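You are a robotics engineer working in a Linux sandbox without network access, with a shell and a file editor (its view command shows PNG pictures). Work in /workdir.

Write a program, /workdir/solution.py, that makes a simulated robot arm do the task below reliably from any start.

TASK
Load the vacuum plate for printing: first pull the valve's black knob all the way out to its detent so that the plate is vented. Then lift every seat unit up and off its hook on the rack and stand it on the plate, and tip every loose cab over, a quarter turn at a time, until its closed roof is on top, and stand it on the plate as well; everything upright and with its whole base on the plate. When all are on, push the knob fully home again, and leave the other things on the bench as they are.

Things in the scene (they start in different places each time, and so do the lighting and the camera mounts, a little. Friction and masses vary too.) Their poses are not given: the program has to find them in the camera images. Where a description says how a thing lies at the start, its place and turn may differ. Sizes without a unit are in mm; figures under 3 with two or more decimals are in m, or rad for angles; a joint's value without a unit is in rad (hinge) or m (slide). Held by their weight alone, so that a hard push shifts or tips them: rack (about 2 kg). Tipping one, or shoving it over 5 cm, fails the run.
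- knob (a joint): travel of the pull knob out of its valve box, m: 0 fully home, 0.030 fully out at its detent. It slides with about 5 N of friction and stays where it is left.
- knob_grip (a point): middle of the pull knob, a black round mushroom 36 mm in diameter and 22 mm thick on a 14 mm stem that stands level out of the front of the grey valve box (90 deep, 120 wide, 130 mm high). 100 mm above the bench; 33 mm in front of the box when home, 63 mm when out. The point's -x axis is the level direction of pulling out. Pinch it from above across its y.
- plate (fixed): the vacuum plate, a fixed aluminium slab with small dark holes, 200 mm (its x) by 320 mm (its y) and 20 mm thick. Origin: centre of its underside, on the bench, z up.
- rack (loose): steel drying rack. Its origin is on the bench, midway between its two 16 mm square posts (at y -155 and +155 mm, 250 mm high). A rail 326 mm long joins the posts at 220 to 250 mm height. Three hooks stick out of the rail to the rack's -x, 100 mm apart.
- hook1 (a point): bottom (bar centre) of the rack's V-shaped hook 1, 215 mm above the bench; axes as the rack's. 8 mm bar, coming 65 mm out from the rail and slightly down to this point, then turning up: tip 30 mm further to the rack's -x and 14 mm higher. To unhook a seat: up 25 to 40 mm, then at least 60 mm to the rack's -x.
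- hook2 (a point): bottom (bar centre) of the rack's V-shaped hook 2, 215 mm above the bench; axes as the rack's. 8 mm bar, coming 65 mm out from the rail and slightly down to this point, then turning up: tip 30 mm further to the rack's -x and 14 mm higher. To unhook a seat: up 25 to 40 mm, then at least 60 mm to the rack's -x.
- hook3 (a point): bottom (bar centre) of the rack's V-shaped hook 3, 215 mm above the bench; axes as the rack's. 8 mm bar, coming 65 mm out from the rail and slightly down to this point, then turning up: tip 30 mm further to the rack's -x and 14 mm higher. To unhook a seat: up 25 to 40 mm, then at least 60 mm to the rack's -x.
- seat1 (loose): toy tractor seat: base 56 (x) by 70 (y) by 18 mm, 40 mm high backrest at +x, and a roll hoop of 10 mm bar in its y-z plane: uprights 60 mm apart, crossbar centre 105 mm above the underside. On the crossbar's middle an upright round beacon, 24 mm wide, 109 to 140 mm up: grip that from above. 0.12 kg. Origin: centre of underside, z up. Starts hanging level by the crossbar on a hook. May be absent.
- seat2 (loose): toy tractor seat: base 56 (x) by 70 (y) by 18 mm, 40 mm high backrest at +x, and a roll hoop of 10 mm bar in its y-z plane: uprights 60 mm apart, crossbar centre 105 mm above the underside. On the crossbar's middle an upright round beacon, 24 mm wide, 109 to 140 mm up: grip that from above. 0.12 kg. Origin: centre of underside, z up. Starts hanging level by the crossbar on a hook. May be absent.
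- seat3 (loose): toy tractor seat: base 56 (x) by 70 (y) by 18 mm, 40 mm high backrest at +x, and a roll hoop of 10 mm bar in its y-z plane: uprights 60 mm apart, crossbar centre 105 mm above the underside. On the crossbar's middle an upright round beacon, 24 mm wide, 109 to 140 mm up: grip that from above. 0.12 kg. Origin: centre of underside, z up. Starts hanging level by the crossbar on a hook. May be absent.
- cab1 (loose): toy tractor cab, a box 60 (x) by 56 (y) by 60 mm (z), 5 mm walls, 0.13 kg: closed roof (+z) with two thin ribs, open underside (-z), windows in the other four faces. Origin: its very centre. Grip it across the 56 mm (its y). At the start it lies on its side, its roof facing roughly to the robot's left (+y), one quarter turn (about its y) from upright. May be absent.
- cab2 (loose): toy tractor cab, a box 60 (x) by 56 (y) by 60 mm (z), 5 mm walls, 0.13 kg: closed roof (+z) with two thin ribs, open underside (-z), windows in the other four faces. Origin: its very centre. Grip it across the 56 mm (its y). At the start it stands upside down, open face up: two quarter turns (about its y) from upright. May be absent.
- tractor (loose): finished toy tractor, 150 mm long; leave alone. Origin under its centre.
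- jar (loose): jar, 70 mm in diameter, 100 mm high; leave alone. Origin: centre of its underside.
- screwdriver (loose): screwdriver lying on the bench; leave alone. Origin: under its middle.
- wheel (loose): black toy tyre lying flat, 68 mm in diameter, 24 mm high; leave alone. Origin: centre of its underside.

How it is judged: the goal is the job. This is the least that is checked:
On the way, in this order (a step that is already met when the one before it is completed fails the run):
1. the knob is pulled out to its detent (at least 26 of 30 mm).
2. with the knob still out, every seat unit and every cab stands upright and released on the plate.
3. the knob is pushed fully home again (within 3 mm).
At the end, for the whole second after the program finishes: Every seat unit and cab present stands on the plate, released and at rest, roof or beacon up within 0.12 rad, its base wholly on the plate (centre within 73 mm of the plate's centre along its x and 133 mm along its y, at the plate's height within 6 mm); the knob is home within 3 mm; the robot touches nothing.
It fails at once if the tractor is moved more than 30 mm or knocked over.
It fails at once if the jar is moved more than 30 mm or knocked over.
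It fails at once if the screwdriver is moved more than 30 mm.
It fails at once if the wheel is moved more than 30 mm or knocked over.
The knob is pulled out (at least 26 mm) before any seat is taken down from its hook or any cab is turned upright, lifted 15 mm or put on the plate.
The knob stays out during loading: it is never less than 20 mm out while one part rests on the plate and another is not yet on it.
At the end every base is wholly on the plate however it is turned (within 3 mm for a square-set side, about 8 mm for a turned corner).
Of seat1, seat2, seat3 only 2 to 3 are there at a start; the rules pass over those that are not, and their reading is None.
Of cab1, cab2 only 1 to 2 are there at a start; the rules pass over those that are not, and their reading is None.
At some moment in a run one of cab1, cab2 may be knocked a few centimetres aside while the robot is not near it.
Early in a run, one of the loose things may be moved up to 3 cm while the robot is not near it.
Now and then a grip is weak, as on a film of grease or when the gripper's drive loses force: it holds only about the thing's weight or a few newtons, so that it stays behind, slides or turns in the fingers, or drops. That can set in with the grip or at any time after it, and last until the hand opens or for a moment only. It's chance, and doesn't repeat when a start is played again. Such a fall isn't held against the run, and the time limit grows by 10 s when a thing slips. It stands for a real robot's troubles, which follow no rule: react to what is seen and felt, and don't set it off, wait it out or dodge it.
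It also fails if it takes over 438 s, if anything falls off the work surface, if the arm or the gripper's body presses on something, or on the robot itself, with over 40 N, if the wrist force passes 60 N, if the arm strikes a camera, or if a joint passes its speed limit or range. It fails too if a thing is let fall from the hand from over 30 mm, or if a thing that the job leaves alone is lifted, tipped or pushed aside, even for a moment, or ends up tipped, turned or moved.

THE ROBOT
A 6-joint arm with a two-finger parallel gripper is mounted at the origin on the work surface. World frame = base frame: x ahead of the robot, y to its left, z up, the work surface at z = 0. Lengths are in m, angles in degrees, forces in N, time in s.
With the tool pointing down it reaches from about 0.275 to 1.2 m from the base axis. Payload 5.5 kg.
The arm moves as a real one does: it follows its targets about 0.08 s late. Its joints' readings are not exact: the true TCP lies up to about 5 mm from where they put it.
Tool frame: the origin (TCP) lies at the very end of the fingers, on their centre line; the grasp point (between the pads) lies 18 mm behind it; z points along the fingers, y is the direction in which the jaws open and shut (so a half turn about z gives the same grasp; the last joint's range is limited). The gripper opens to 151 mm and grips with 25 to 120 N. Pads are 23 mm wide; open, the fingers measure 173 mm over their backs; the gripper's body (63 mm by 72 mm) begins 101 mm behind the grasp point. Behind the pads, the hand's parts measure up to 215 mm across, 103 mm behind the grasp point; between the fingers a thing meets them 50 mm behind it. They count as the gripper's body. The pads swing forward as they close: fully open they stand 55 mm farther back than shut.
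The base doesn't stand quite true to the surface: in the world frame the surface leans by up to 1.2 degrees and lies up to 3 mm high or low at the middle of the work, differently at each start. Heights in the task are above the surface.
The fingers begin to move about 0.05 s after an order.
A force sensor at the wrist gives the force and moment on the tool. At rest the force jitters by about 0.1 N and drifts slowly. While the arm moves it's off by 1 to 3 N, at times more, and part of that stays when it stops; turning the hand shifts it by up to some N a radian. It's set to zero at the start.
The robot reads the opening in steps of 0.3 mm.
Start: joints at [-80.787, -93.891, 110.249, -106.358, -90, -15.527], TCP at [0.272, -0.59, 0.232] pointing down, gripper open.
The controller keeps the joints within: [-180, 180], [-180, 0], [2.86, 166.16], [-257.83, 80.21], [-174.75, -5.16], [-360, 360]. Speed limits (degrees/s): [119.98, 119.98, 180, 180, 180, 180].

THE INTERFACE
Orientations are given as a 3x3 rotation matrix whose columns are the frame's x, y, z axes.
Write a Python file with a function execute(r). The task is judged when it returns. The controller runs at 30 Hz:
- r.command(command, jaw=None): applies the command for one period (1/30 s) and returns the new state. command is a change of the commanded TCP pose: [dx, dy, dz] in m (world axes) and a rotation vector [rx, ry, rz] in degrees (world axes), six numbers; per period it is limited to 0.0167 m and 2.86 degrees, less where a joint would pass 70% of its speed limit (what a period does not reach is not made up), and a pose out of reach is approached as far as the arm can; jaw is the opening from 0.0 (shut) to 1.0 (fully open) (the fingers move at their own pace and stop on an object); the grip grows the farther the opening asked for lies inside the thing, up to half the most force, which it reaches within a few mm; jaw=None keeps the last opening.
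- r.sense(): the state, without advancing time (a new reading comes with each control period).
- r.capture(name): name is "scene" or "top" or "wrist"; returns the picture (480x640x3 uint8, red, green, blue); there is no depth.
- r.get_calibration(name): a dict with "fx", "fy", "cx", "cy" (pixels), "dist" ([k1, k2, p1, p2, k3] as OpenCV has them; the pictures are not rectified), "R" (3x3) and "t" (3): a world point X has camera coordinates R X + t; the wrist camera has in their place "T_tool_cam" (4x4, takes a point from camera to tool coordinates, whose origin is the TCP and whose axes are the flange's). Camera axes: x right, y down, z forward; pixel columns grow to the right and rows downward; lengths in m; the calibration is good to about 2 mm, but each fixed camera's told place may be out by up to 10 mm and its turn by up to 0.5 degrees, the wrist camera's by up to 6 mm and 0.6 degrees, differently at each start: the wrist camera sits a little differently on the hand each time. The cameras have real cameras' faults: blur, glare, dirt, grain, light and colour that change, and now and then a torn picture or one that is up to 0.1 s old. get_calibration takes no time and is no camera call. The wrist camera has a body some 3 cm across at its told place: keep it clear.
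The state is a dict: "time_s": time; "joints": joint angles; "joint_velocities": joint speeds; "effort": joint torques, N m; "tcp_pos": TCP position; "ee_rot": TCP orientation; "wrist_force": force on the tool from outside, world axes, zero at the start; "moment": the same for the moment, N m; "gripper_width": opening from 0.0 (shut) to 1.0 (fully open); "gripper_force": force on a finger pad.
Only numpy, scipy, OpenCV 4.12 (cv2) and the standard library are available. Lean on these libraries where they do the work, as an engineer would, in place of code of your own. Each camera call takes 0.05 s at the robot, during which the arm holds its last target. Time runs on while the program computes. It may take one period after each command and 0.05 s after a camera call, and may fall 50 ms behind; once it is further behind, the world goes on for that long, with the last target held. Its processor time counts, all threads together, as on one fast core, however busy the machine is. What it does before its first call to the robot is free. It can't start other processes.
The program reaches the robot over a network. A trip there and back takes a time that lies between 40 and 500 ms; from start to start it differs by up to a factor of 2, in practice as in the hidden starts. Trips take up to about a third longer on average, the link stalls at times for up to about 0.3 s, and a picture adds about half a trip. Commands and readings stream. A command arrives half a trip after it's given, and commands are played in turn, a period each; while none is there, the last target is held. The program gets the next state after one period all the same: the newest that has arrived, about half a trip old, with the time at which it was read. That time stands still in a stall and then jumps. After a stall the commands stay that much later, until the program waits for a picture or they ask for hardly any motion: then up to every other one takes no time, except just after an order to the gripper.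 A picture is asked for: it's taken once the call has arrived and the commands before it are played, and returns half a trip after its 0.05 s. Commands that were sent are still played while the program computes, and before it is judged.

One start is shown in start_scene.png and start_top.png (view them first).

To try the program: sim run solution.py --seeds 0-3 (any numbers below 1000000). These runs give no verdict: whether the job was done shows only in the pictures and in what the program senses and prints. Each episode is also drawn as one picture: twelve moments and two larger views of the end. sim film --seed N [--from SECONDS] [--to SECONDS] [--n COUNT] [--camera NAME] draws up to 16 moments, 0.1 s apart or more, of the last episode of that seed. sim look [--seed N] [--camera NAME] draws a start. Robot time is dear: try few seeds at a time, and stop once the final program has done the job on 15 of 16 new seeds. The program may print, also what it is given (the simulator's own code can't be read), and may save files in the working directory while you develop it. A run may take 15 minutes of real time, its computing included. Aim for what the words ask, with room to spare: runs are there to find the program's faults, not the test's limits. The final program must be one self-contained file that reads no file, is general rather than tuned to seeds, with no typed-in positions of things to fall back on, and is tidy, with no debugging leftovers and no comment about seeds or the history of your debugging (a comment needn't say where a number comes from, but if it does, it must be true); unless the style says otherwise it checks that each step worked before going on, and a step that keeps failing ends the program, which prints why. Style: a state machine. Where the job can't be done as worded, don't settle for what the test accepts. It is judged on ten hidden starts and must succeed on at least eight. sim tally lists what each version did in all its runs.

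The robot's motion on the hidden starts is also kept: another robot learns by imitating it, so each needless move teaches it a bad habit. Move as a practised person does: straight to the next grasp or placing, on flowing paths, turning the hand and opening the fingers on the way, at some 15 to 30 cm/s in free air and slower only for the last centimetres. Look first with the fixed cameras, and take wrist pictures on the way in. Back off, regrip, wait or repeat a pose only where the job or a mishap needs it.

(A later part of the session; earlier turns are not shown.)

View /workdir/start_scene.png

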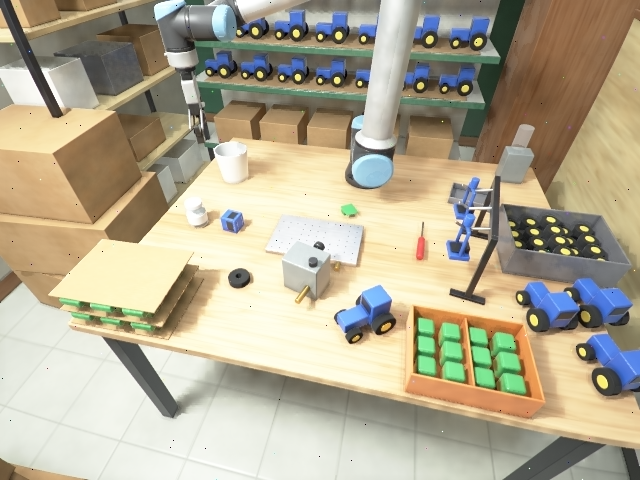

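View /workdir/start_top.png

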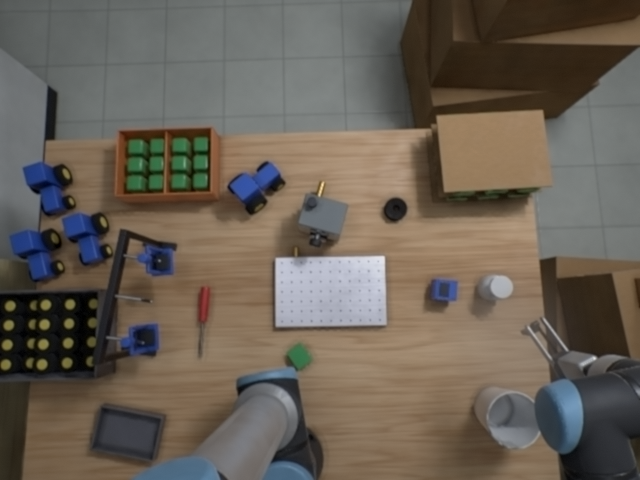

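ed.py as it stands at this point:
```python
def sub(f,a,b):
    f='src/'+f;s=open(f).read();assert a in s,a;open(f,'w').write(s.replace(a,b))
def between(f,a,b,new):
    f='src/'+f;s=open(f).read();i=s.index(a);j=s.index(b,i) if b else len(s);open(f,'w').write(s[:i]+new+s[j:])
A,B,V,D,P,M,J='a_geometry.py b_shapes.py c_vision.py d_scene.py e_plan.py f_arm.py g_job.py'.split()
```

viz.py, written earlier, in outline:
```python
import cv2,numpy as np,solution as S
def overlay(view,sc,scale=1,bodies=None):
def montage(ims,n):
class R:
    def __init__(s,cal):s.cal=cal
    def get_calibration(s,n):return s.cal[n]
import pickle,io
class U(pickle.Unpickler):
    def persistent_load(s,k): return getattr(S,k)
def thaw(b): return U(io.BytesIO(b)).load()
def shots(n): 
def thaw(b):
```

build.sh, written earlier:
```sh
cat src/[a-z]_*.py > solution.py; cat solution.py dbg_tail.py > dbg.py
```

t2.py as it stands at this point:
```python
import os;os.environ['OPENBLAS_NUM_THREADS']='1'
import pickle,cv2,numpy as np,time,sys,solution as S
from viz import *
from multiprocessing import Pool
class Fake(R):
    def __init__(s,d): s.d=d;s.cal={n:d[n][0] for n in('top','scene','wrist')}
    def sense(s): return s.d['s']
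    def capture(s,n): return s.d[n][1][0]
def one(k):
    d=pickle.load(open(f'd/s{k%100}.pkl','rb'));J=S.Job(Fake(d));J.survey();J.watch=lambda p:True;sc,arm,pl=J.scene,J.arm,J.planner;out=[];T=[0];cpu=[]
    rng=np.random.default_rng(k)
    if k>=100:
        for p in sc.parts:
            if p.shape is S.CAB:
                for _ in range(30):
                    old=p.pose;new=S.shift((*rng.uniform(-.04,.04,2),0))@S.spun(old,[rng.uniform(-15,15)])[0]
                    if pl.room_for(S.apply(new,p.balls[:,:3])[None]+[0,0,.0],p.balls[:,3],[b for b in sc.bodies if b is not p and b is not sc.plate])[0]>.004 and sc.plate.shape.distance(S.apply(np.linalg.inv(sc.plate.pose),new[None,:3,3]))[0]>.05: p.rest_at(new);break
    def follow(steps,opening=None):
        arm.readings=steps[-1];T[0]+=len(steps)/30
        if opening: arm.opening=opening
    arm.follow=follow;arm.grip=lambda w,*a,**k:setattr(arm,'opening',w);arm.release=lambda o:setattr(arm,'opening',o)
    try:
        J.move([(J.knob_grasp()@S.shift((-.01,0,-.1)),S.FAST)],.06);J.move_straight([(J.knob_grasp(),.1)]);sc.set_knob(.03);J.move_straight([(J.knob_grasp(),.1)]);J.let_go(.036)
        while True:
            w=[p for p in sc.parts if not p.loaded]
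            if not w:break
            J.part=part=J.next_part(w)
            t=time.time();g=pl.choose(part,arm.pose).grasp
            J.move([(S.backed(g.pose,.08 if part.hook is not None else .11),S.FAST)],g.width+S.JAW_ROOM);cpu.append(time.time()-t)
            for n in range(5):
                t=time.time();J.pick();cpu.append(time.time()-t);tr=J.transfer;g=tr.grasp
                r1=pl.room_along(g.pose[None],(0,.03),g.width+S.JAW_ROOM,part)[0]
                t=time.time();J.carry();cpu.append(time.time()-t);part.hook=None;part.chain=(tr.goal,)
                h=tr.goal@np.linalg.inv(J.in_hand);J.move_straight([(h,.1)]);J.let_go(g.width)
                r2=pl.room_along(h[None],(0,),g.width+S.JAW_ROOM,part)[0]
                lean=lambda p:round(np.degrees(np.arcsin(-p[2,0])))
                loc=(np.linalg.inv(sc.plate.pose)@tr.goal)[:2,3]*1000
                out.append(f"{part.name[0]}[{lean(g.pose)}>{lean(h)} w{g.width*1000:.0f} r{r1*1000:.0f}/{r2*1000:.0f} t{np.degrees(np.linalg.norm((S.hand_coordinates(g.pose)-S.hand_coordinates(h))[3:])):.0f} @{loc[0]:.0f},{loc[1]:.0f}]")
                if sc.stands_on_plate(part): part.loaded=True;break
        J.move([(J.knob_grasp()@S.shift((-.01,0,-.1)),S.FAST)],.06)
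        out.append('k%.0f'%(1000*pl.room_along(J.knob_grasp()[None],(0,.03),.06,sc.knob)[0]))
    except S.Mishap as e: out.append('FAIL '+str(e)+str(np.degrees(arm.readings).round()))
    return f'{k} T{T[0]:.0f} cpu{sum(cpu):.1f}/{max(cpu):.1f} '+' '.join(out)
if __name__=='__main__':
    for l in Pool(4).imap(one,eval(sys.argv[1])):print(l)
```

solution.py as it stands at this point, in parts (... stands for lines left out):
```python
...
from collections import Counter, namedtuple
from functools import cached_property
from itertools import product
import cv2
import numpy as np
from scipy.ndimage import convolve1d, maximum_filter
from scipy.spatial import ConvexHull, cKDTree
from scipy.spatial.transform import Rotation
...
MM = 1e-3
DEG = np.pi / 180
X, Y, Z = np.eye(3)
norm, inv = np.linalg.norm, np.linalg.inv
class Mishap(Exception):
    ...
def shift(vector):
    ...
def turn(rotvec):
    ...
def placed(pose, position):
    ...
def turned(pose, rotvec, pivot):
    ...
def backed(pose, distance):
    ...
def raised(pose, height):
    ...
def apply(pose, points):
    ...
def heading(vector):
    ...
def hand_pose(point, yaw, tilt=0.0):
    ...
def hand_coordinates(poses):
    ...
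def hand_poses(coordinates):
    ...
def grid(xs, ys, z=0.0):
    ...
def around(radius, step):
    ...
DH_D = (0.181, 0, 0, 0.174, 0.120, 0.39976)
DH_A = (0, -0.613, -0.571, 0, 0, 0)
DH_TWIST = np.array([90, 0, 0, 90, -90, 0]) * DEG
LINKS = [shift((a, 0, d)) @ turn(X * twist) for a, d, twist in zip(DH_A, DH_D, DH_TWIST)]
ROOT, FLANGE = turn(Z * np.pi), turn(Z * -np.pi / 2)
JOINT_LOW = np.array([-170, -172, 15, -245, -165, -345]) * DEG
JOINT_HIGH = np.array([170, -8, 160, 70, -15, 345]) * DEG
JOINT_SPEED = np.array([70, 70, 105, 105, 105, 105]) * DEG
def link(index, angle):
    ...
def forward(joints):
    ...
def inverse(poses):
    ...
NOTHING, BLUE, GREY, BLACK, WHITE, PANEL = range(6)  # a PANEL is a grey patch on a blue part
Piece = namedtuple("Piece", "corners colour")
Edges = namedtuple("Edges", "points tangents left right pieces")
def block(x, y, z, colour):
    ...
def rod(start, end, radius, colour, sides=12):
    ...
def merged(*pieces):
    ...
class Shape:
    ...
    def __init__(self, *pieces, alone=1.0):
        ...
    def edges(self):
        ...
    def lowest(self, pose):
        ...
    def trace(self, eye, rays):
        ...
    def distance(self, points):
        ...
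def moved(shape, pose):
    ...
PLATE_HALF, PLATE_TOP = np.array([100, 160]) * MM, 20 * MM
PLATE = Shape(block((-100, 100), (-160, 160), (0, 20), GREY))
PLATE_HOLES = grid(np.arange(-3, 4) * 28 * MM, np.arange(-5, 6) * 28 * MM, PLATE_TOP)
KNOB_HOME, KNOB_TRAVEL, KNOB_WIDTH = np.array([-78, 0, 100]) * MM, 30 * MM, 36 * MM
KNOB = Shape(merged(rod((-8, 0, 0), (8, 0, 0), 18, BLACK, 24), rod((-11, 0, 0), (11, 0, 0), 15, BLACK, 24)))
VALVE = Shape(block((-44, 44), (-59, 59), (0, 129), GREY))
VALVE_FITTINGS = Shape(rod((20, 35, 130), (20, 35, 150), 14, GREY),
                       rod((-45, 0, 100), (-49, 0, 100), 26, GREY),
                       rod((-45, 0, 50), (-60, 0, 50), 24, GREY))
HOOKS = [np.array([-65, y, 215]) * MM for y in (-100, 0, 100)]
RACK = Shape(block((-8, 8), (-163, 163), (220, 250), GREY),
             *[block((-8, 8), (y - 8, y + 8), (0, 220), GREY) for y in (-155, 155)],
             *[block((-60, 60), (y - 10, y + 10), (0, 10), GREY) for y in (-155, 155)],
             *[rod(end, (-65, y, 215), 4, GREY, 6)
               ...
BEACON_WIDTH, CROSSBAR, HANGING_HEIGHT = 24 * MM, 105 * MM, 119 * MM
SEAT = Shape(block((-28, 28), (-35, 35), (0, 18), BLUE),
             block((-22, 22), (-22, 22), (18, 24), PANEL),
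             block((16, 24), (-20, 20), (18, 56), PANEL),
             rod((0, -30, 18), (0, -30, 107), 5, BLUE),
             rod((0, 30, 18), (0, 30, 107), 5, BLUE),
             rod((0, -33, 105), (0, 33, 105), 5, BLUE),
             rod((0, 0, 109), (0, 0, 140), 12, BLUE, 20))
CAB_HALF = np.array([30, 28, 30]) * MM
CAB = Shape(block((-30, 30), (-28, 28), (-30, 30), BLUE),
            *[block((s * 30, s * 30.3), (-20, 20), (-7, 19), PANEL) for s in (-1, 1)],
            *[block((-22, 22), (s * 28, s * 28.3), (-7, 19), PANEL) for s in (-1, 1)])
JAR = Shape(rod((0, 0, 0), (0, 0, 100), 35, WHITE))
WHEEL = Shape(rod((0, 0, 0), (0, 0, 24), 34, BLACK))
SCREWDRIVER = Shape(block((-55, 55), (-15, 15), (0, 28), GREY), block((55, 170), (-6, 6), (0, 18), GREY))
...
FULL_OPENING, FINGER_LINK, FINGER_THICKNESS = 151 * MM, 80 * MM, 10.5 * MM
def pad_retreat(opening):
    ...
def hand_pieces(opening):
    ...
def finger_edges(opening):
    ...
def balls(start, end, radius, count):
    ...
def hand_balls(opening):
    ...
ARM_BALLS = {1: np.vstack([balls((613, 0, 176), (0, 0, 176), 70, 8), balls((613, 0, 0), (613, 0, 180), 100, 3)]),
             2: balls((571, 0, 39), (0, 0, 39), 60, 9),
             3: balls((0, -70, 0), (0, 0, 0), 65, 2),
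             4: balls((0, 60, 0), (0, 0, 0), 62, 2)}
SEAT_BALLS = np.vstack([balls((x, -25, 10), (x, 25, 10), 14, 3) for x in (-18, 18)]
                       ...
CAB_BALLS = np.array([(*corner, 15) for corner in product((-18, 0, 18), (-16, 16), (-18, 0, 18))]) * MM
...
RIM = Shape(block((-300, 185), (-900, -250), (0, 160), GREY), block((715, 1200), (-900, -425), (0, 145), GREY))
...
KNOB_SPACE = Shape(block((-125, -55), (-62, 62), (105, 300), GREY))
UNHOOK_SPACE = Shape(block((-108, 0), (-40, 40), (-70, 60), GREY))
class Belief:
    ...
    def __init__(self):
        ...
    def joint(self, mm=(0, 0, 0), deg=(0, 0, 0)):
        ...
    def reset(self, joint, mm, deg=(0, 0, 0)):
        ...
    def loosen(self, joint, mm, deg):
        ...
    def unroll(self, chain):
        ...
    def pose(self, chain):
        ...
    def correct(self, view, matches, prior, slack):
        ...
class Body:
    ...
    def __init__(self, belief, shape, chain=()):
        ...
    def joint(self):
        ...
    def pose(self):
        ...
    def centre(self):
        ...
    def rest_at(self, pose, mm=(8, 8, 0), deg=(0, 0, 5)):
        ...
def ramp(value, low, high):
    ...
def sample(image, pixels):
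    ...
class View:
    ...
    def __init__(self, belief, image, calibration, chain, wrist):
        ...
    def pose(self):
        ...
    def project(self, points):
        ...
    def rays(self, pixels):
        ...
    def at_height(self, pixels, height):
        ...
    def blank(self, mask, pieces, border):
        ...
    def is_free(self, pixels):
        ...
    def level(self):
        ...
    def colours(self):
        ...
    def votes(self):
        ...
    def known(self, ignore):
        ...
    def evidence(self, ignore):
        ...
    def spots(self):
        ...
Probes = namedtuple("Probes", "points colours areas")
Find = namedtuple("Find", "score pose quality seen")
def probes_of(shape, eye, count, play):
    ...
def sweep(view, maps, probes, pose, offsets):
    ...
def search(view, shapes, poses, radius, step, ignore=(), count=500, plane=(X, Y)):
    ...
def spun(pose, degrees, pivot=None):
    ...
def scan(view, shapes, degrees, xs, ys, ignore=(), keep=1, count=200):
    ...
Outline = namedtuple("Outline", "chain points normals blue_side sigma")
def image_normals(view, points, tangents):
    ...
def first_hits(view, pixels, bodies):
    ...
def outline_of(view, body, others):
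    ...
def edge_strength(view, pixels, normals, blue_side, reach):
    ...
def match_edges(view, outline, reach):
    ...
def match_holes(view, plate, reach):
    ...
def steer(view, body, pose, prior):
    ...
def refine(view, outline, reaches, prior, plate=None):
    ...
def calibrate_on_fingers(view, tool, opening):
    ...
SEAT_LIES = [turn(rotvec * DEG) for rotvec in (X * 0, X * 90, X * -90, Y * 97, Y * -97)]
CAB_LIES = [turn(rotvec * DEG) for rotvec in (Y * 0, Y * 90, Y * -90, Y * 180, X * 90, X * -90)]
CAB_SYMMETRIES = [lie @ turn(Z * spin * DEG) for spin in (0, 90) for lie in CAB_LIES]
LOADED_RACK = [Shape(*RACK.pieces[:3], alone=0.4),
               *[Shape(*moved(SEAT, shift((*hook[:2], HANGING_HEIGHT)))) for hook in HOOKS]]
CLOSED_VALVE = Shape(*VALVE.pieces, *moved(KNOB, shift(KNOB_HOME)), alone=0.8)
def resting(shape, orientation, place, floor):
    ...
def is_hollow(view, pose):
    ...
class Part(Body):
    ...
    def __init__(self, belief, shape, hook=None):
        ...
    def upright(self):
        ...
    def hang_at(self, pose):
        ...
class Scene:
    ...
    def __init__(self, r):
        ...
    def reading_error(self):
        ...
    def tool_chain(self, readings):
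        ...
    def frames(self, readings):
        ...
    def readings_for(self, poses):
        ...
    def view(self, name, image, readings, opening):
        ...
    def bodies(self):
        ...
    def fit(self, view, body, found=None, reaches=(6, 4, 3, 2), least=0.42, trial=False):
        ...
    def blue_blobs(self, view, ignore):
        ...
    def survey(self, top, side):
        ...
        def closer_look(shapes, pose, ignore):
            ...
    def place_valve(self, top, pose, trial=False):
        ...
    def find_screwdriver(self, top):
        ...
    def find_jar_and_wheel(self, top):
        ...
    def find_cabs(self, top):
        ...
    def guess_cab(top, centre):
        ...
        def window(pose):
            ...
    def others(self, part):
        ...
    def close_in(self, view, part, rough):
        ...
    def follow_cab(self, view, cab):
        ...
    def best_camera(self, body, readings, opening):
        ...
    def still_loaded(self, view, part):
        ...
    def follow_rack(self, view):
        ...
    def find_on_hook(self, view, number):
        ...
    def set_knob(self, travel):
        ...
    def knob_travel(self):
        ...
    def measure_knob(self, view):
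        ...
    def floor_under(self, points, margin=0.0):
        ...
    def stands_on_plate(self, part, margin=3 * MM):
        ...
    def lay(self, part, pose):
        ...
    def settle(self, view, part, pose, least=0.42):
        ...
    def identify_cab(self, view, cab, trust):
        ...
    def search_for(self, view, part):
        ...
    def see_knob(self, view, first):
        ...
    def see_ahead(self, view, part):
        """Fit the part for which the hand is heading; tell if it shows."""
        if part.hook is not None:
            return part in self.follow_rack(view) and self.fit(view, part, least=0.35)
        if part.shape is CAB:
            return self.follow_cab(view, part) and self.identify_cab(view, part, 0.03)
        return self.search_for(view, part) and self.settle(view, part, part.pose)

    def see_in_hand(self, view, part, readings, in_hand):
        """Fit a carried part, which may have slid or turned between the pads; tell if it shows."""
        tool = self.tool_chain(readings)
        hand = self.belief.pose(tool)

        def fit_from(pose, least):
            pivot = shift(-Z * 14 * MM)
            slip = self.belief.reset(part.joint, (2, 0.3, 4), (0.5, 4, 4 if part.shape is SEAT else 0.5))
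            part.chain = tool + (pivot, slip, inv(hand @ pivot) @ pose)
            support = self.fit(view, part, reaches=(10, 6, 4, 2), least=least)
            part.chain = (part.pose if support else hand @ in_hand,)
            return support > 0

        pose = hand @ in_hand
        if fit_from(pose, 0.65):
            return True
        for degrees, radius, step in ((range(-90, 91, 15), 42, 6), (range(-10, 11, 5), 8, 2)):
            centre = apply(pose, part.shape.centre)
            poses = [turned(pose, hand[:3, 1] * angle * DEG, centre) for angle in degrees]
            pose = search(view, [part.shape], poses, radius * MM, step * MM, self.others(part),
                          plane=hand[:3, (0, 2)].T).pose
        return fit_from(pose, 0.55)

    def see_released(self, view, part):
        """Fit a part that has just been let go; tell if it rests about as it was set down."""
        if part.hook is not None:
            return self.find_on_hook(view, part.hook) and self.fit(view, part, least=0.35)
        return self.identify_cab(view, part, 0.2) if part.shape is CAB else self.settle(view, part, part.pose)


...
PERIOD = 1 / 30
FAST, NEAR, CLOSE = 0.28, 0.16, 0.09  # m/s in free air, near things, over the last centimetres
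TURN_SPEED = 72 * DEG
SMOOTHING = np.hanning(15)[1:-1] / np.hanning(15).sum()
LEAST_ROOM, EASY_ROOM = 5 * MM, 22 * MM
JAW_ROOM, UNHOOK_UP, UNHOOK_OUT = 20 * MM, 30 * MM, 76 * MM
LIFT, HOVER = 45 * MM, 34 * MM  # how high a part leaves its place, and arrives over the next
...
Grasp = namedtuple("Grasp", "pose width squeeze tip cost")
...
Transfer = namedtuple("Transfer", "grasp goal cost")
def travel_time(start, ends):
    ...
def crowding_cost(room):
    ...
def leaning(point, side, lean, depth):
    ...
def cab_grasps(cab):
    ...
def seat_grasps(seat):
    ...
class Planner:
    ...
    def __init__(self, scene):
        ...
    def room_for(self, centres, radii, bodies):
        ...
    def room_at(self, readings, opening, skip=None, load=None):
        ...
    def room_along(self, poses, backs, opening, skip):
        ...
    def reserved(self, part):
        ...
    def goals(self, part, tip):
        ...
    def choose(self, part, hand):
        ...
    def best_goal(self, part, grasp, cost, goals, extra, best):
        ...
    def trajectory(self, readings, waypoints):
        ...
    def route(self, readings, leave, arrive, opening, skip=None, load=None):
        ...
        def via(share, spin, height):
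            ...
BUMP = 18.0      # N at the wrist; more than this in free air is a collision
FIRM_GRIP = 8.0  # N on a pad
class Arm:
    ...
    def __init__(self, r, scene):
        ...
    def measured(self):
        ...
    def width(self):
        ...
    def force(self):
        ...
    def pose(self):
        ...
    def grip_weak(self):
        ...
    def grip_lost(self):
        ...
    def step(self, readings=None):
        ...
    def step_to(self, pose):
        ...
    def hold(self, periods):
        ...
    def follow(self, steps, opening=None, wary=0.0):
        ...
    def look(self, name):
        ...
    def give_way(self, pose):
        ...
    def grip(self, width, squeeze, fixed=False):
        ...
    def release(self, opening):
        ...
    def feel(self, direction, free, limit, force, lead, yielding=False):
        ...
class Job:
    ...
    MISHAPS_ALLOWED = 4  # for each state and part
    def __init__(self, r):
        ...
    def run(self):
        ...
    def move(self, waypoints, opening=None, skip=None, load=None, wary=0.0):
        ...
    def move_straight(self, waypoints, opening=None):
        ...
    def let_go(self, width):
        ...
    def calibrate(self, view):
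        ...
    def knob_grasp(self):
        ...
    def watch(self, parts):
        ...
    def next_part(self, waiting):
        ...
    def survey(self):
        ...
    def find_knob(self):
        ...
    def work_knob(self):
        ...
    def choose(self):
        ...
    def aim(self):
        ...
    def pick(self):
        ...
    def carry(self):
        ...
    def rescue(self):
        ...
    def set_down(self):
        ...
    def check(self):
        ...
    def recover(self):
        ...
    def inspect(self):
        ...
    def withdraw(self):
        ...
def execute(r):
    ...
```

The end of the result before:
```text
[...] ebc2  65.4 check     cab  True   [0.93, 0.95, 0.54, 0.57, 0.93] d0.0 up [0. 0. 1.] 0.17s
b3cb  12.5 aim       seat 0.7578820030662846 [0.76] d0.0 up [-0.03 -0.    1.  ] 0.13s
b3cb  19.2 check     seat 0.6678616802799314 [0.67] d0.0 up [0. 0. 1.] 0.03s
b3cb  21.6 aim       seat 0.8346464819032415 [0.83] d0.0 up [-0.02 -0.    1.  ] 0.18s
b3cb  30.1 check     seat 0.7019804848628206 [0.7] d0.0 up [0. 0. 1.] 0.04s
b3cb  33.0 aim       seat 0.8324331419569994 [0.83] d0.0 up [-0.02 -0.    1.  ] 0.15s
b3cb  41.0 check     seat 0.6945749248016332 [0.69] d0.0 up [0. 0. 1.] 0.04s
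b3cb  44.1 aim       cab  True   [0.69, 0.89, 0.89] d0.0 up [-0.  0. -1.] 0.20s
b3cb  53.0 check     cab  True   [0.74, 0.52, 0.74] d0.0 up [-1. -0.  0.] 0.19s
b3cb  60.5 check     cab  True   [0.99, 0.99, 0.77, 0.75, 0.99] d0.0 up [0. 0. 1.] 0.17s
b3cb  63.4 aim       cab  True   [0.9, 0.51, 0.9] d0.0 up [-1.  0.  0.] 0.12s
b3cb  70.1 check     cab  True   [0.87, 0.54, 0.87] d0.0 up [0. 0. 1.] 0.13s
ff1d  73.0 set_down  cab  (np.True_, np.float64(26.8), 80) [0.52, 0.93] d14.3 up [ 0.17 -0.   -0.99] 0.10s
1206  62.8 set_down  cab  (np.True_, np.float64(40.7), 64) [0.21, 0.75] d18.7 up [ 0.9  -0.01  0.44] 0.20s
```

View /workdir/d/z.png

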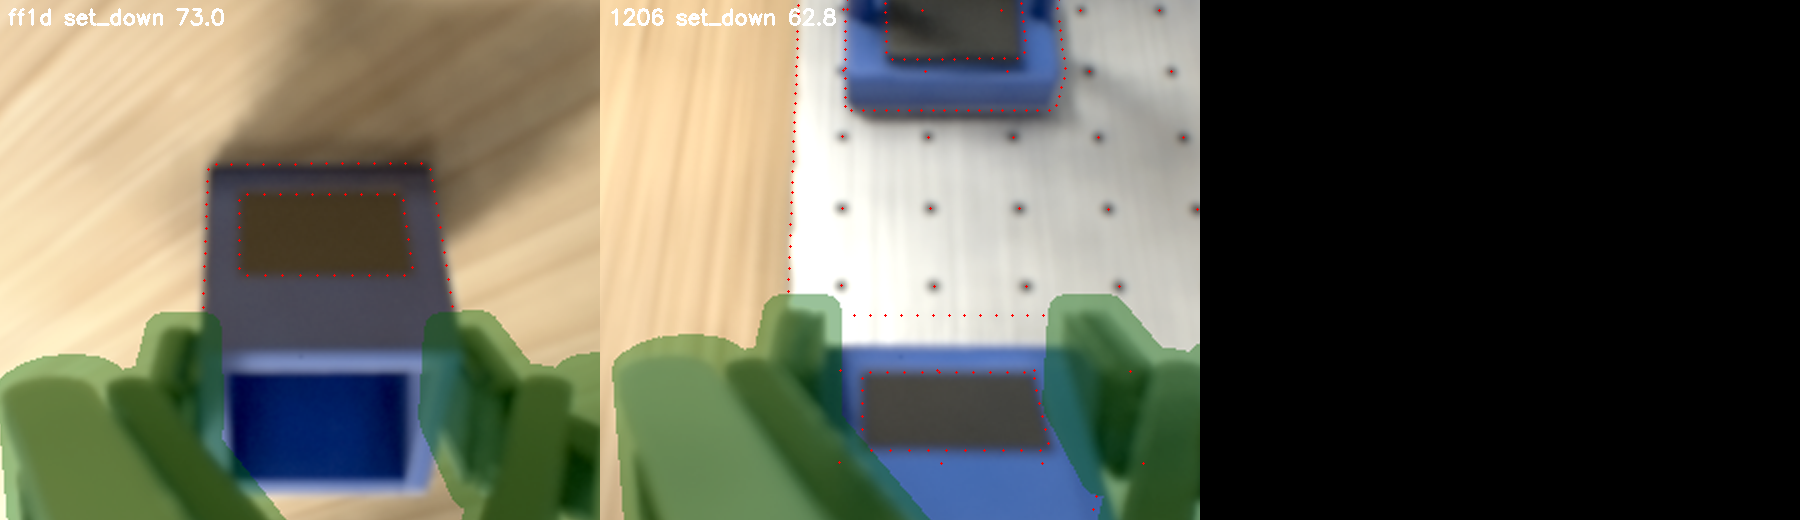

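```bash
cd /workdir && python3 - <<'E'
from ed import *
sub(D,"range(-90, 91, 15), 42, 6","range(0, 360, 15), 42, 6")
E
sh build.sh; python3 t3.py 1206 "62<x['t']<73" F;  python3 -c "
from viz import *
for x in shots('1206'):
  if 62<x['t']<73: print(x['t'],x['state'],x['cam'],thaw(x['after'])[1].centre,thaw(x['after'])[0].plate.centre)"
```

View /workdir/d/z.png

```text
1206  62.8 set_down  cab  (np.True_, np.float64(40.7), 64) [0.21, 0.75] d18.7 up [ 0.9  -0.01  0.44] 0.18s
1206  63.8 check     cab  False  [0.23, 0.01, 0.11] d3.0 up [0. 0. 1.] 0.19s
1206  66.0 recover   cab  False  [] d132.8 up [0. 0. 1.] 0.17s
1206  68.5 aim       cab  False  [0.32, 0.3, 0.21, 0.34] d7.9 up [ 1. -0.  0.] 0.17s
1206  70.5 recover   cab  True   [] d1.3 up [0. 0. 1.] 0.12s
1206  72.4 aim       cab  True   [0.94, 0.94, 0.48, 0.94] d0.0 up [0. 0. 1.] 0.23s
62.775 set_down wrist [ 0.53966911 -0.06801973  0.05      ] [0.59542095 0.0422333  0.01      ]
63.8333 check wrist [ 0.53566911 -0.07001973  0.05      ] [0.59542095 0.0422333  0.01      ]
66.025 recover wrist [ 0.4689532  -0.18312632  0.0303    ] [0.59542095 0.0422333  0.01      ]
66.4083 recover top [ 0.4689532  -0.18312632  0.0303    ] [0.59542095 0.0422333  0.01      ]
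68.5333 aim wrist [ 0.4669532  -0.15112632  0.0303    ] [0.59542095 0.0422333  0.01      ]
70.45 recover wrist [ 0.46901805 -0.18029536  0.03009323] [0.59539343 0.04217321 0.01      ]
72.3917 aim wrist [ 0.4689791  -0.18018611  0.03024734] [0.59545395 0.04210172 0.01      ]
```

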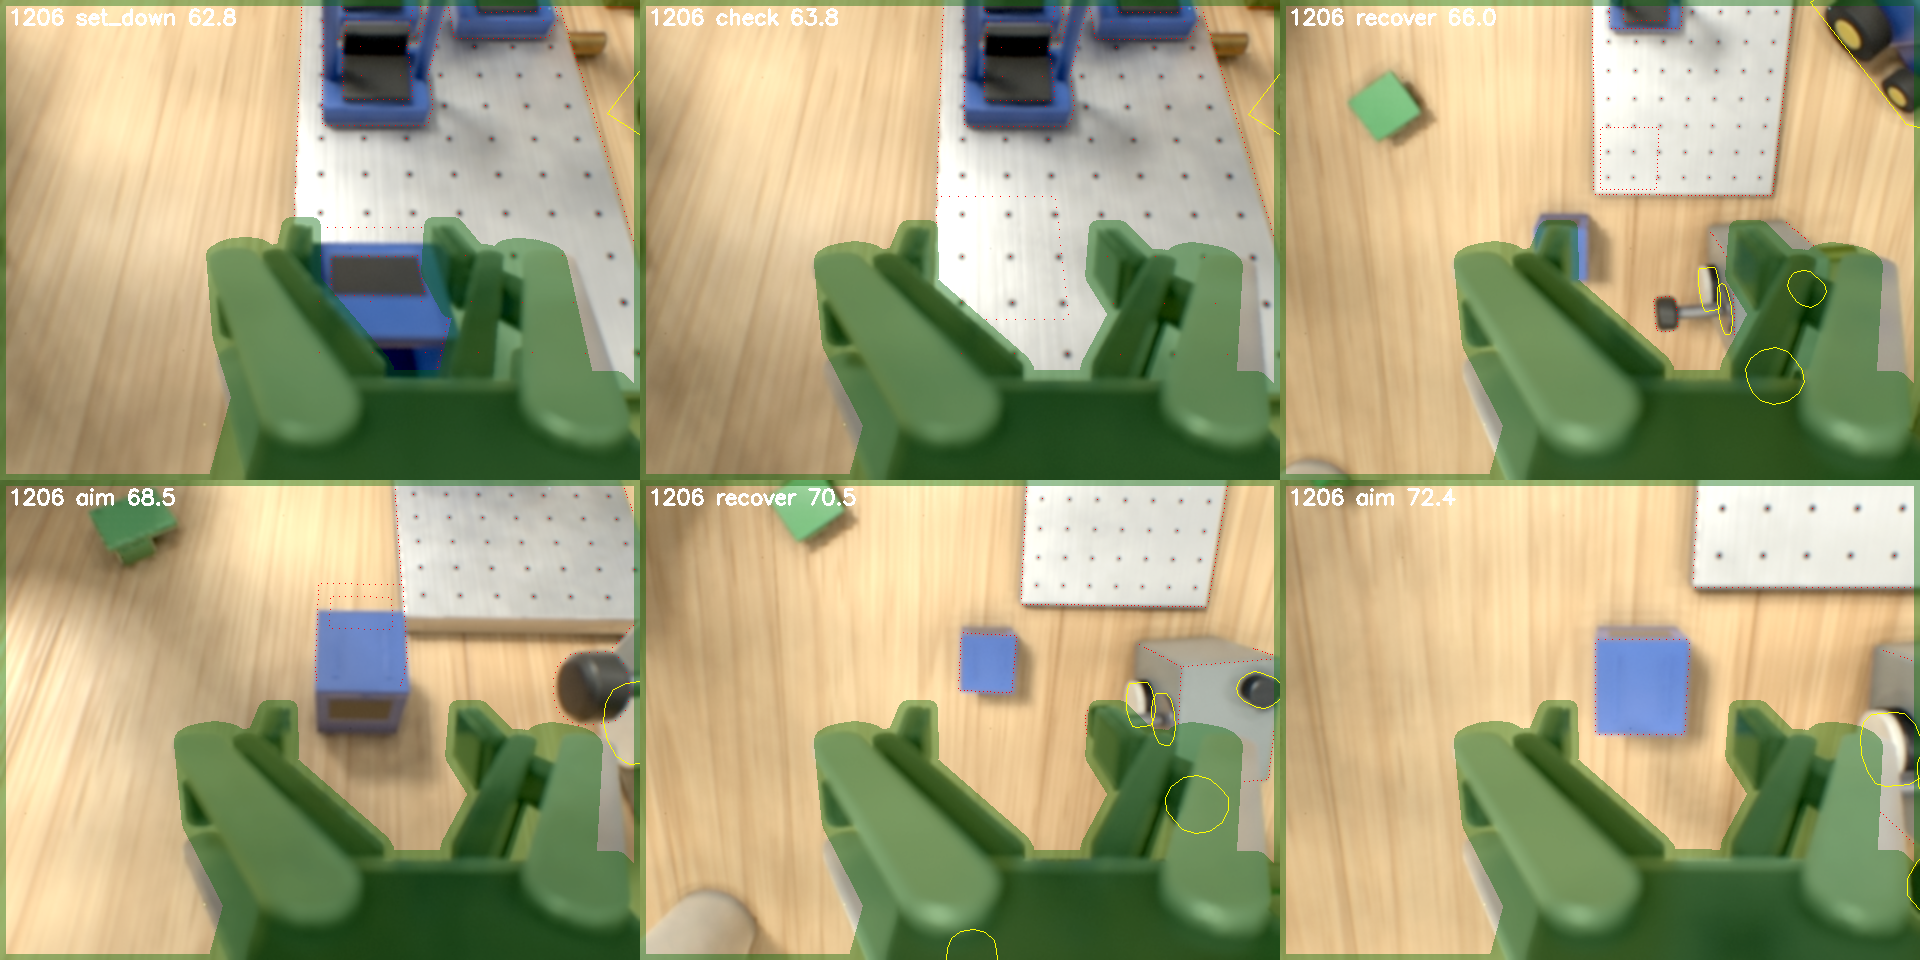

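```bash
cd /workdir && python3 - <<'E'
from ed import *
between(D,'        pose = hand @ in_hand\n        if fit_from','\n    def see_released','''        def best_near(pose, degrees, radius, step):
            poses = [turned(pose, hand[:3, 1] * angle * DEG, apply(pose, part.shape.centre)) for angle in degrees]
            return search(view, [part.shape], poses, radius, step, self.others(part), plane=hand[:3, (0, 2)].T)

        if fit_from(hand @ in_hand, 0.65):
            return True
        rough = [best_near(hand @ in_hand, range(quarter - 45, quarter + 45, 15), 42 * MM, 6 * MM).pose
                 for quarter in range(0, 360 if part.shape is CAB else 90, 90)]
        finds = [best_near(pose, range(-10, 11, 5), 10 * MM, 2 * MM) for pose in rough]
        return fit_from(max(finds, key=lambda find: find.score).pose, 0.55)
''')
sub(D,"            return self.follow_cab(view, part) and self.identify_cab(view, part, 0.03)","""            return any(find(view, part) and self.identify_cab(view, part, 0.03)
                       for find in (self.follow_cab, self.search_for))""")
E
sed -i 's/def follow(steps,opening=None)/def follow(steps,opening=None,wary=0)/' t2.py
sh build.sh; python3 t3.py 1206 "62<x['t']<73" F; python3 t2.py "list(range(36))+list(range(100,136))" > d/t2.txt; cut -c1-260 d/t2.txt
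```

```text
1206  62.8 set_down  cab  (np.True_, np.float64(46.1), 114) [0.21, 0.7] d26.3 up [-0.91 -0.01 -0.41] 0.14s
1206  63.8 check     cab  False  [0.23, 0.01, 0.11] d3.0 up [0. 0. 1.] 0.17s
1206  66.0 recover   cab  False  [] d132.8 up [0. 0. 1.] 0.17s
1206  68.5 aim       cab  True   [0.32, 0.3, 0.21, 0.34, 0.49, 0.64, 0.99, 0.99, 0.99] d29.5 up [0. 0. 1.] 0.54s
1206  70.5 recover   cab  True   [] d1.3 up [0. 0. 1.] 0.11s
1206  72.4 aim       cab  True   [0.94, 0.94, 0.48, 0.94] d0.0 up [0. 0. 1.] 0.23s
0 T36 cpu1.4/0.3 s[0>0 w24 r21/38 t11 @48,120] s[0>0 w24 r24/28 t11 @-48,120] c[45>-45 w56 r28/28 t91 @-60,-108] c[-45>45 w56 r28/23 t95 @-41,-491] c[-35>55 w56 r29/22 t129 @48,-108] k29
1 T26 cpu0.9/0.2 s[0>0 w24 r20/44 t17 @48,120] s[0>0 w24 r23/28 t23 @-48,120] c[45>-45 w56 r28/28 t92 @-60,-108] k35
2 T35 cpu1.5/0.3 s[0>0 w24 r21/44 t14 @48,120] s[0>0 w24 r22/28 t20 @-48,120] c[45>-45 w56 r28/28 t91 @23,-266] c[45>-45 w56 r28/28 t90 @60,-108] c[45>-45 w56 r28/20 t91 @-60,-108] k35
3 T31 cpu1.2/0.2 s[0>0 w24 r21/44 t4 @48,120] s[0>0 w24 r21/28 t4 @-48,120] c[-35>55 w56 r19/27 t101 @124,-357] c[-45>45 w56 r28/28 t90 @60,-108] k34
4 T36 cpu1.5/0.3 s[0>0 w24 r17/44 t18 @48,120] s[0>0 w24 r20/28 t18 @-48,120] c[25>-65 w56 r30/26 t104 @-60,-108] c[45>-45 w56 r28/28 t101 @110,-393] c[45>-45 w56 r28/20 t90 @60,-108] k35
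5 T31 cpu1.2/0.2 s[0>0 w24 r20/26 t53 @60,108] s[0>0 w24 r18/39 t37 @-48,120] s[0>0 w24 r18/44 t31 @-48,36] c[45>-45 w56 r28/28 t90 @60,-108] k35
6 T25 cpu0.5/0.1 s[0>0 w24 r19/44 t20 @48,120] s[0>0 w24 r23/28 t26 @-48,120] c[45>-45 w56 r28/28 t91 @-60,-108] k35
7 T39 cpu1.9/0.4 s[0>0 w24 r19/44 t10 @48,120] s[0>0 w24 r18/28 t4 @-48,120] c[0>0 w56 r33/33 t30 @-67,-258] c[35>-55 w56 r29/27 t90 @-60,-108] c[35>-55 w56 r29/27 t95 @163,-357] c[25>-65 w56 r30/18 t91 @36,-108] k26
8 T31 cpu0.9/0.2 s[0>0 w24 r19/44 t28 @48,120] s[0>0 w24 r19/28 t34 @-48,120] c[45>-45 w56 r28/28 t90 @124,-280] c[45>-45 w56 r28/28 t90 @60,-108] k35
9 T37 cpu1.6/0.3 s[0>0 w24 r21/44 t22 @48,120] s[0>0 w24 r18/28 t16 @-48,120] s[0>0 w24 r19/44 t16 @-48,36] c[35>-55 w56 r29/27 t95 @45,-312] c[35>-55 w56 r29/27 t90 @-60,-108] k35
10 T41 cpu2.4/0.2 s[0>0 w24 r18/23 t6 @48,72] s[0>0 w24 r21/20 t0 @-48,96] s[0>0 w24 r18/44 t6 @-48,12] c[-45>45 w56 r9/28 t91 @60,-108] c[-25>65 w56 r30/25 t91 @-101,-466] c[-35>55 w56 r29/19 t90 @-60,-108] k35
11 T35 cpu1.1/0.1 s[0>0 w24 r19/44 t19 @48,120] s[0>0 w24 r24/28 t31 @-48,120] s[0>0 w24 r24/44 t37 @-48,36] c[45>-45 w56 r28/28 t91 @130,-322] c[45>-45 w56 r28/28 t90 @60,-108] k35
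12 T38 cpu1.1/0.1 s[0>0 w24 r19/44 t21 @-48,120] s[0>0 w24 r22/28 t21 @48,120] c[45>-45 w56 r28/27 t95 @9,-211] c[35>-55 w56 r29/27 t90 @60,-108] c[45>-45 w56 r28/20 t91 @-60,-108] k27
13 T31 cpu0.9/0.1 s[0>0 w24 r18/44 t13 @48,120] s[0>0 w24 r22/28 t19 @-48,120] s[0>0 w24 r19/44 t13 @-48,36] c[45>-45 w56 r28/28 t90 @-60,-108] k35
14 T29 cpu0.8/0.2 s[0>0 w24 r21/44 t15 @48,120] s[0>0 w24 r19/28 t15 @-48,120] c[-45>45 w56 r28/28 t90 @52,-321] c[-45>45 w56 r28/28 t90 @-60,-108] k35
15 T45 cpu1.7/0.3 s[0>0 w24 r21/44 t2 @48,120] s[0>0 w24 r22/28 t8 @-48,120] s[0>0 w24 r20/44 t8 @-48,36] c[35>-55 w56 r29/27 t103 @-60,-108] c[-35>55 w56 r18/27 t138 @73,-296] c[-45>45 w56 r28/18 t187 @48,-84] k35
16 T26 cpu0.8/0.2 s[0>0 w24 r17/44 t9 @-48,120] s[0>0 w24 r22/28 t3 @48,120] c[45>-45 w56 r28/28 t92 @-60,-108] k35
17 T36 cpu1.2/0.2 s[0>0 w24 r23/29 t25 @48,120] s[0>0 w24 r21/28 t19 @-48,120] c[25>-65 w56 r26/19 t91 @85,-352] c[25>-65 w56 r30/26 t91 @-60,-108] c[45>-45 w56 r28/20 t99 @60,-108] k35
18 T36 cpu1.0/0.2 s[0>0 w24 r20/44 t27 @48,120] s[0>0 w24 r20/28 t27 @-48,120] c[25>-65 w56 r30/22 t101 @107,-230] c[45>-45 w56 r28/28 t90 @60,-108] c[45>-45 w56 r28/20 t94 @-60,-108] k35
19 T39 cpu2.5/0.6 s[0>0 w24 r19/26 t12 @48,120] s[0>0 w24 r19/28 t12 @-48,120] c[-45>45 w56 r22/28 t91 @-69,-359] c[-45>45 w56 r18/21 t90 @-60,-96] c[-25>65 w56 r30/8 t223 @-12,-12] k35
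20 T36 cpu1.5/0.2 s[0>0 w24 r19/44 t6 @48,120] s[0>0 w24 r21/28 t0 @-48,120] s[0>0 w24 r17/44 t6 @-48,36] c[-35>55 w56 r29/26 t95 @-6,-518] c[-45>45 w56 r20/28 t123 @48,-120] k35
21 T30 cpu1.8/0.4 s[0>0 w24 r22/38 t25 @48,120] s[0>0 w24 r22/28 t25 @-48,120] s[0>0 w24 r19/44 t19 @-48,36] c[35>-55 w56 r22/27 t90 @-60,-108] k35
22 T45 cpu1.8/0.2 s[0>0 w24 r18/44 t15 @48,120] s[0>0 w24 r16/28 t9 @-48,120] s[0>0 w24 r20/44 t9 @-48,36] c[-45>45 w56 r23/28 t90 @60,-108] c[-25>65 w56 r17/25 t101 @167,-295] c[-45>45 w56 r20/20 t90 @-60,-108] k21
23 T45 cpu2.0/0.4 s[0>0 w24 r23/44 t25 @48,120] s[0>0 w24 r22/28 t19 @-48,120] s[0>0 w24 r22/44 t19 @-48,36] c[45>-45 w56 r28/28 t94 @-60,-108] c[35>-55 w56 r29/15 t91 @-190,-431] c[35>-55 w56 r16/19 t90 @60,-108] k35
24 T30 cpu1.6/0.4 s[0>0 w24 r23/44 t42 @-60,108] s[0>0 w24 r23/39 t42 @48,120] c[45>-45 w56 r28/28 t95 @-48,-266] c[45>-45 w56 r27/28 t90 @-60,-108] k35
25 T43 cpu1.9/0.2 s[0>0 w24 r20/44 t39 @60,108] s[0>0 w24 r21/44 t45 @-60,108] s[0>0 w24 r20/28 t45 @-60,12] c[35>-55 w56 r29/27 t90 @-60,-108] c[-45>45 w56 r17/28 t162 @-37,-319] c[-35>55 w56 r29/16 t94 @48,-108] k13
26 T43 cpu2.2/0.3 s[0>0 w24 r22/31 t7 @48,120] s[0>0 w24 r19/29 t7 @-48,96] s[0>0 w24 r20/44 t19 @48,36] c[-35>55 w56 r16/21 t175 @-97,-324] c[-45>45 w56 r23/25 t92 @-60,-108] c[-35>55 w56 r20/22 t145 @48,-120] k35
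27 T37 cpu1.4/0.2 s[0>0 w24 r19/44 t19 @-48,120] s[0>0 w24 r20/28 t13 @48,120] c[-45>45 w56 r28/28 t92 @-60,-108] c[-45>45 w56 r28/28 t101 @119,-409] c[-45>45 w56 r28/22 t90 @60,-12] k35
28 T30 cpu0.9/0.2 s[0>0 w24 r16/44 t21 @48,120] s[0>0 w24 r18/28 t27 @-48,120] c[-25>65 w56 r30/22 t101 @-144,-404] c[-35>55 w56 r29/27 t90 @-60,-108] k35
29 T35 cpu1.4/0.2 s[0>0 w24 r20/20 t11 @48,84] s[0>0 w24 r19/30 t11 @-48,120] c[-45>45 w56 r28/23 t91 @-74,-336] c[-45>45 w56 r28/28 t90 @-60,-108] c[-45>45 w56 r28/14 t90 @-60,-12] k35
30 T25 cpu0.6/0.1 s[0>0 w24 r17/44 t11 @48,120] s[0>0 w24 r23/28 t23 @-48,120] c[45>-45 w56 r28/28 t95 @60,-108] k35
31 T43 cpu1.4/0.2 s[0>0 w24 r18/44 t13 @48,120] s[0>0 w24 r20/28 t13 @-48,120] s[0>0 w24 r21/44 t19 @-48,36] c[-35>55 w56 r29/16 t95 @-204,-340] c[-35>55 w56 r29/27 t90 @-60,-108] c[-45>45 w56 r28/15 t90 @60,-108] k11
32 T35 cpu1.0/0.2 s[0>0 w24 r18/44 t11 @48,120] s[0>0 w24 r22/28 t17 @-48,120] c[45>-45 w56 r28/28 t91 @-60,-108] c[45>-45 w56 r28/28 t91 @133,-334] c[45>-45 w56 r28/20 t90 @60,-108] k35
33 T32 cpu0.8/0.2 s[0>0 w24 r20/44 t13 @-48,120] s[0>0 w24 r18/28 t13 @48,120] c[-45>45 w56 r26/28 t91 @-61,-346] c[-45>45 w56 r28/28 t90 @-60,-108] k35
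34 T44 cpu1.5/0.2 s[0>0 w24 r17/44 t13 @48,120] s[0>0 w24 r20/28 t19 @-48,120] s[0>0 w24 r24/44 t25 @-48,36] c[45>-45 w56 r28/28 t90 @-60,-108] c[-45>45 w56 r28/28 t150 @-64,-268] c[-35>55 w56 r29/23 t113 @48,-108] k17
35 T30 cpu1.0/0.2 s[0>0 w24 r22/44 t0 @-48,120] s[0>0 w24 r19/28 t0 @48,120] s[0>0 w24 r15/44 t12 @-48,36] c[-45>45 w56 r28/28 t90 @-60,-108] k35
100 T36 cpu1.2/0.2 s[0>0 w24 r21/38 t11 @48,120] s[0>0 w24 r24/28 t11 @-48,120] c[45>-45 w56 r28/28 t90 @-60,-108] c[-45>45 w56 r28/28 t95 @-47,-483] c[-35>55 w56 r29/22 t131 @48,-108] k29
101 T26 cpu0.6/0.1 s[0>0 w24 r20/44 t17 @48,120] s[0>0 w24 r23/28 t23 @-48,120] c[45>-45 w56 r28/28 t90 @-60,-108] k35
102 T35 cpu1.0/0.2 s[0>0 w24 r21/44 t14 @48,120] s[0>0 w24 r22/28 t20 @-48,120] c[35>-55 w56 r29/27 t91 @26,-229] c[45>-45 w56 r28/28 t90 @60,-108] c[45>-45 w56 r28/20 t91 @-60,-108] k35
103 T31 cpu1.1/0.2 s[0>0 w24 r21/44 t4 @48,120] s[0>0 w24 r21/28 t4 @-48,120] c[-35>55 w56 r29/27 t95 @138,-380] c[-45>45 w56 r23/28 t90 @60,-108] k34
104 T37 cpu1.0/0.2 s[0>0 w24 r17/44 t18 @48,120] s[0>0 w24 r20/28 t18 @-48,120] c[25>-65 w56 r30/26 t108 @-60,-108] c[45>-45 w56 r28/28 t101 @138,-379] c[45>-45 w56 r28/20 t90 @60,-108] k35
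105 T31 cpu1.0/0.2 s[0>0 w24 r20/26 t53 @60,108] s[0>0 w24 r18/39 t37 @-48,120] s[0>0 w24 r18/44 t31 @-48,36] c[35>-55 w56 r25/27 t90 @60,-108] k35
106 T25 cpu0.5/0.1 s[0>0 w24 r19/44 t20 @48,120] s[0>0 w24 r23/28 t26 @-48,120] c[45>-45 w56 r28/28 t90 @-60,-108] k35
107 T39 cpu1.2/0.2 s[0>0 w24 r19/44 t10 @48,120] s[0>0 w24 r18/28 t4 @-48,120] c[0>0 w56 r33/33 t30 @-55,-260] c[45>-45 w56 r28/28 t90 @-60,-108] c[35>-55 w56 r16/27 t91 @152,-357] c[25>-65 w56 r30/18 t91 @36,-108] k26
108 T31 cpu0.8/0.2 s[0>0 w24 r19/44 t28 @48,120] s[0>0 w24 r19/28 t34 @-48,120] c[45>-45 w56 r24/26 t91 @122,-299] c[45>-45 w56 r28/28 t90 @60,-108] k35
109 T37 cpu1.3/0.2 s[0>0 w24 r21/44 t22 @48,120] s[0>0 w24 r18/28 t16 @-48,120] s[0>0 w24 r19/44 t16 @-48,36] c[35>-55 w56 r29/24 t101 @49,-285] c[45>-45 w56 r19/28 t90 @-60,-108] k35
110 T45 cpu1.5/0.2 s[0>0 w24 r18/23 t6 @48,72] s[0>0 w24 r21/20 t0 @-48,96] s[0>0 w24 r18/44 t6 @-48,12] c[25>25 w56 r25/30 t15 @30,-316] c[-45>45 w56 r26/28 t90 @60,-108] c[35>-55 w56 r20/27 t162 @-71,-457] c[45>-45 w56 r28/20 t91 @-60,-108] k35
111 T35 cpu1.1/0.1 s[0>0 w24 r19/44 t19 @48,120] s[0>0 w24 r24/28 t31 @-48,120] s[0>0 w24 r24/44 t37 @-48,36] c[45>-45 w56 r16/28 t95 @113,-270] c[35>-55 w56 r29/27 t90 @60,-108] k35
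112 T38 cpu0.9/0.1 s[0>0 w24 r19/44 t21 @-48,120] s[0>0 w24 r22/28 t21 @48,120] c[25>-65 w56 r30/23 t92 @60,-108] c[45>-45 w56 r16/22 t95 @-150,-242] c[45>-45 w56 r28/20 t90 @-60,-108] k27
113 T31 cpu0.9/0.1 s[0>0 w24 r18/44 t13 @48,120] s[0>0 w24 r22/28 t19 @-48,120] s[0>0 w24 r19/44 t13 @-48,36] c[45>-45 w56 r28/28 t92 @-60,-108] k35
114 T29 cpu0.8/0.2 s[0>0 w24 r21/44 t15 @48,120] s[0>0 w24 r19/28 t15 @-48,120] c[-45>45 w56 r28/28 t90 @69,-351] c[-45>45 w56 r28/28 t90 @-60,-108] k35
115 T45 cpu1.6/0.3 s[0>0 w24 r21/44 t2 @48,120] s[0>0 w24 r22/28 t8 @-48,120] s[0>0 w24 r20/44 t8 @-48,36] c[35>-55 w56 r26/27 t104 @-60,-108] c[-25>65 w56 r16/17 t127 @129,-304] c[-45>45 w56 r28/18 t191 @48,-84] k35
116 T26 cpu0.8/0.2 s[0>0 w24 r17/44 t9 @-48,120] s[0>0 w24 r22/28 t3 @48,120] c[45>-45 w56 r28/28 t90 @-60,-108] k35
117 T36 cpu1.1/0.2 s[0>0 w24 r23/29 t25 @48,120] s[0>0 w24 r21/28 t19 @-48,120] c[45>-45 w60 r22/27 t127 @86,-380] c[45>-45 w60 r18/29 t90 @48,-120] c[45>-45 w56 r28/26 t90 @-48,-108] k35
118 T36 cpu1.0/0.2 s[0>0 w24 r20/44 t27 @48,120] s[0>0 w24 r20/28 t27 @-48,120] c[35>-55 w56 r29/27 t95 @51,-227] c[45>-45 w56 r25/28 t91 @60,-108] c[45>-45 w56 r28/20 t99 @-60,-108] k35
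119 T39 cpu2.2/0.5 s[0>0 w24 r19/26 t12 @48,120] s[0>0 w24 r19/28 t12 @-48,120] c[-45>45 w56 r24/25 t91 @-94,-368] c[-45>45 w56 r28/21 t90 @-60,-96] c[-25>65 w56 r30/8 t236 @-12,-12] k35
120 T36 cpu1.4/0.2 s[0>0 w24 r19/44 t6 @48,120] s[0>0 w24 r21/28 t0 @-48,120] s[0>0 w24 r17/44 t6 @-48,36] c[-35>55 w56 r29/27 t95 @22,-524] c[-35>55 w56 r29/27 t129 @48,-120] k35
121 T30 cpu1.0/0.2 s[0>0 w24 r22/38 t25 @48,120] s[0>0 w24 r22/28 t25 @-48,120] s[0>0 w24 r19/44 t19 @-48,36] c[35>-55 w56 r29/27 t90 @-60,-108] k35
122 T46 cpu1.6/0.2 s[0>0 w24 r18/44 t15 @48,120] s[0>0 w24 r16/28 t9 @-48,120] s[0>0 w24 r20/44 t9 @-48,36] c[25>-65 w56 r12/26 t162 @177,-359] c[35>-55 w56 r27/27 t90 @60,-108] c[35>-55 w56 r16/19 t90 @-60,-108] k21
123 T44 cpu1.5/0.3 s[0>0 w24 r23/44 t25 @48,120] s[0>0 w24 r22/28 t19 @-48,120] s[0>0 w24 r22/44 t19 @-48,36] c[45>-45 w56 r28/28 t97 @-60,-108] c[25>-65 w56 r12/24 t95 @-192,-307] c[35>-55 w56 r29/19 t90 @60,-108] k35
124 T30 cpu1.0/0.2 s[0>0 w24 r23/44 t42 @-60,108] s[0>0 w24 r23/39 t42 @48,120] c[45>-45 w56 r28/25 t91 @5,-243] c[45>-45 w56 r28/28 t90 @60,-108] k35
125 T43 cpu1.5/0.2 s[0>0 w24 r20/44 t39 @60,108] s[0>0 w24 r21/44 t45 @-60,108] s[0>0 w24 r20/28 t45 @-60,12] c[35>-55 w56 r17/27 t90 @-60,-108] c[35>-55 w56 r29/27 t90 @27,-322] c[35>-55 w56 r29/16 t90 @48,-108] k13
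126 T44 cpu2.2/0.4 s[0>0 w24 r22/31 t7 @48,120] s[0>0 w24 r19/29 t7 @-48,96] s[0>0 w24 r20/44 t19 @48,36] c[25>-65 w56 r30/21 t108 @-108,-229] c[45>-45 w56 r28/28 t90 @-60,-108] c[25>-65 w56 r29/26 t142 @48,-108] k35
127 T37 cpu1.4/0.2 s[0>0 w24 r19/44 t19 @-48,120] s[0>0 w24 r20/28 t13 @48,120] c[-45>45 w56 r28/28 t93 @-60,-108] c[-45>45 w56 r28/28 t95 @122,-424] c[-45>45 w56 r28/22 t90 @60,-12] k35
128 T30 cpu0.8/0.2 s[0>0 w24 r16/44 t21 @48,120] s[0>0 w24 r18/28 t27 @-48,120] c[-25>65 w56 r22/25 t101 @-135,-345] c[-45>45 w56 r28/28 t90 @-60,-108] k35
129 T35 cpu1.3/0.2 s[0>0 w24 r20/20 t11 @48,84] s[0>0 w24 r19/30 t11 @-48,120] c[-45>45 w56 r28/23 t91 @-43,-314] c[-45>45 w56 r28/28 t90 @-60,-108] c[-45>45 w56 r28/14 t90 @-60,-12] k35
130 T25 cpu0.6/0.1 s[0>0 w24 r17/44 t11 @48,120] s[0>0 w24 r23/28 t23 @-48,120] c[45>-45 w56 r21/28 t93 @60,-108] k35
131 T44 cpu1.4/0.1 s[0>0 w24 r18/44 t13 @48,120] s[0>0 w24 r20/28 t13 @-48,120] s[0>0 w24 r21/44 t19 @-48,36] c[-45>45 w56 r28/28 t90 @-60,-108] c[35>-55 w56 r26/24 t150 @-172,-314] c[45>-45 w56 r28/15 t91 @60,-108] k11
132 T35 cpu1.0/0.2 s[0>0 w24 r18/44 t11 @48,120] s[0>0 w24 r22/28 t17 @-48,120] c[25>-65 w56 r30/26 t92 @-60,-108] c[45>-45 w56 r28/21 t91 @164,-307] c[45>-45 w56 r28/20 t90 @60,-108] k35
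133 T32 cpu0.9/0.2 s[0>0 w24 r20/44 t13 @-48,120] s[0>0 w24 r18/28 t13 @48,120] c[-45>45 w56 r21/28 t91 @-53,-345] c[-45>45 w56 r28/28 t90 @-60,-108] k35
134 T37 cpu1.5/0.2 s[0>0 w24 r17/44 t13 @48,120] s[0>0 w24 r20/28 t19 @-48,120] s[0>0 w24 r24/44 t25 @-48,36] c[45>-45 w56 r18/28 t91 @-60,-108] c[-45>45 w56 r28/28 t101 @2,-329] FAIL there is no free path for the arm[ -46.  -65.   99.  -93. -105. -202.]
135 T31 cpu1.0/0.2 s[0>0 w24 r22/44 t0 @-48,120] s[0>0 w24 r19/28 t0 @48,120] s[0>0 w24 r15/44 t12 @-48,36] c[-45>45 w56 r28/28 t90 @-60,-108] k35
```

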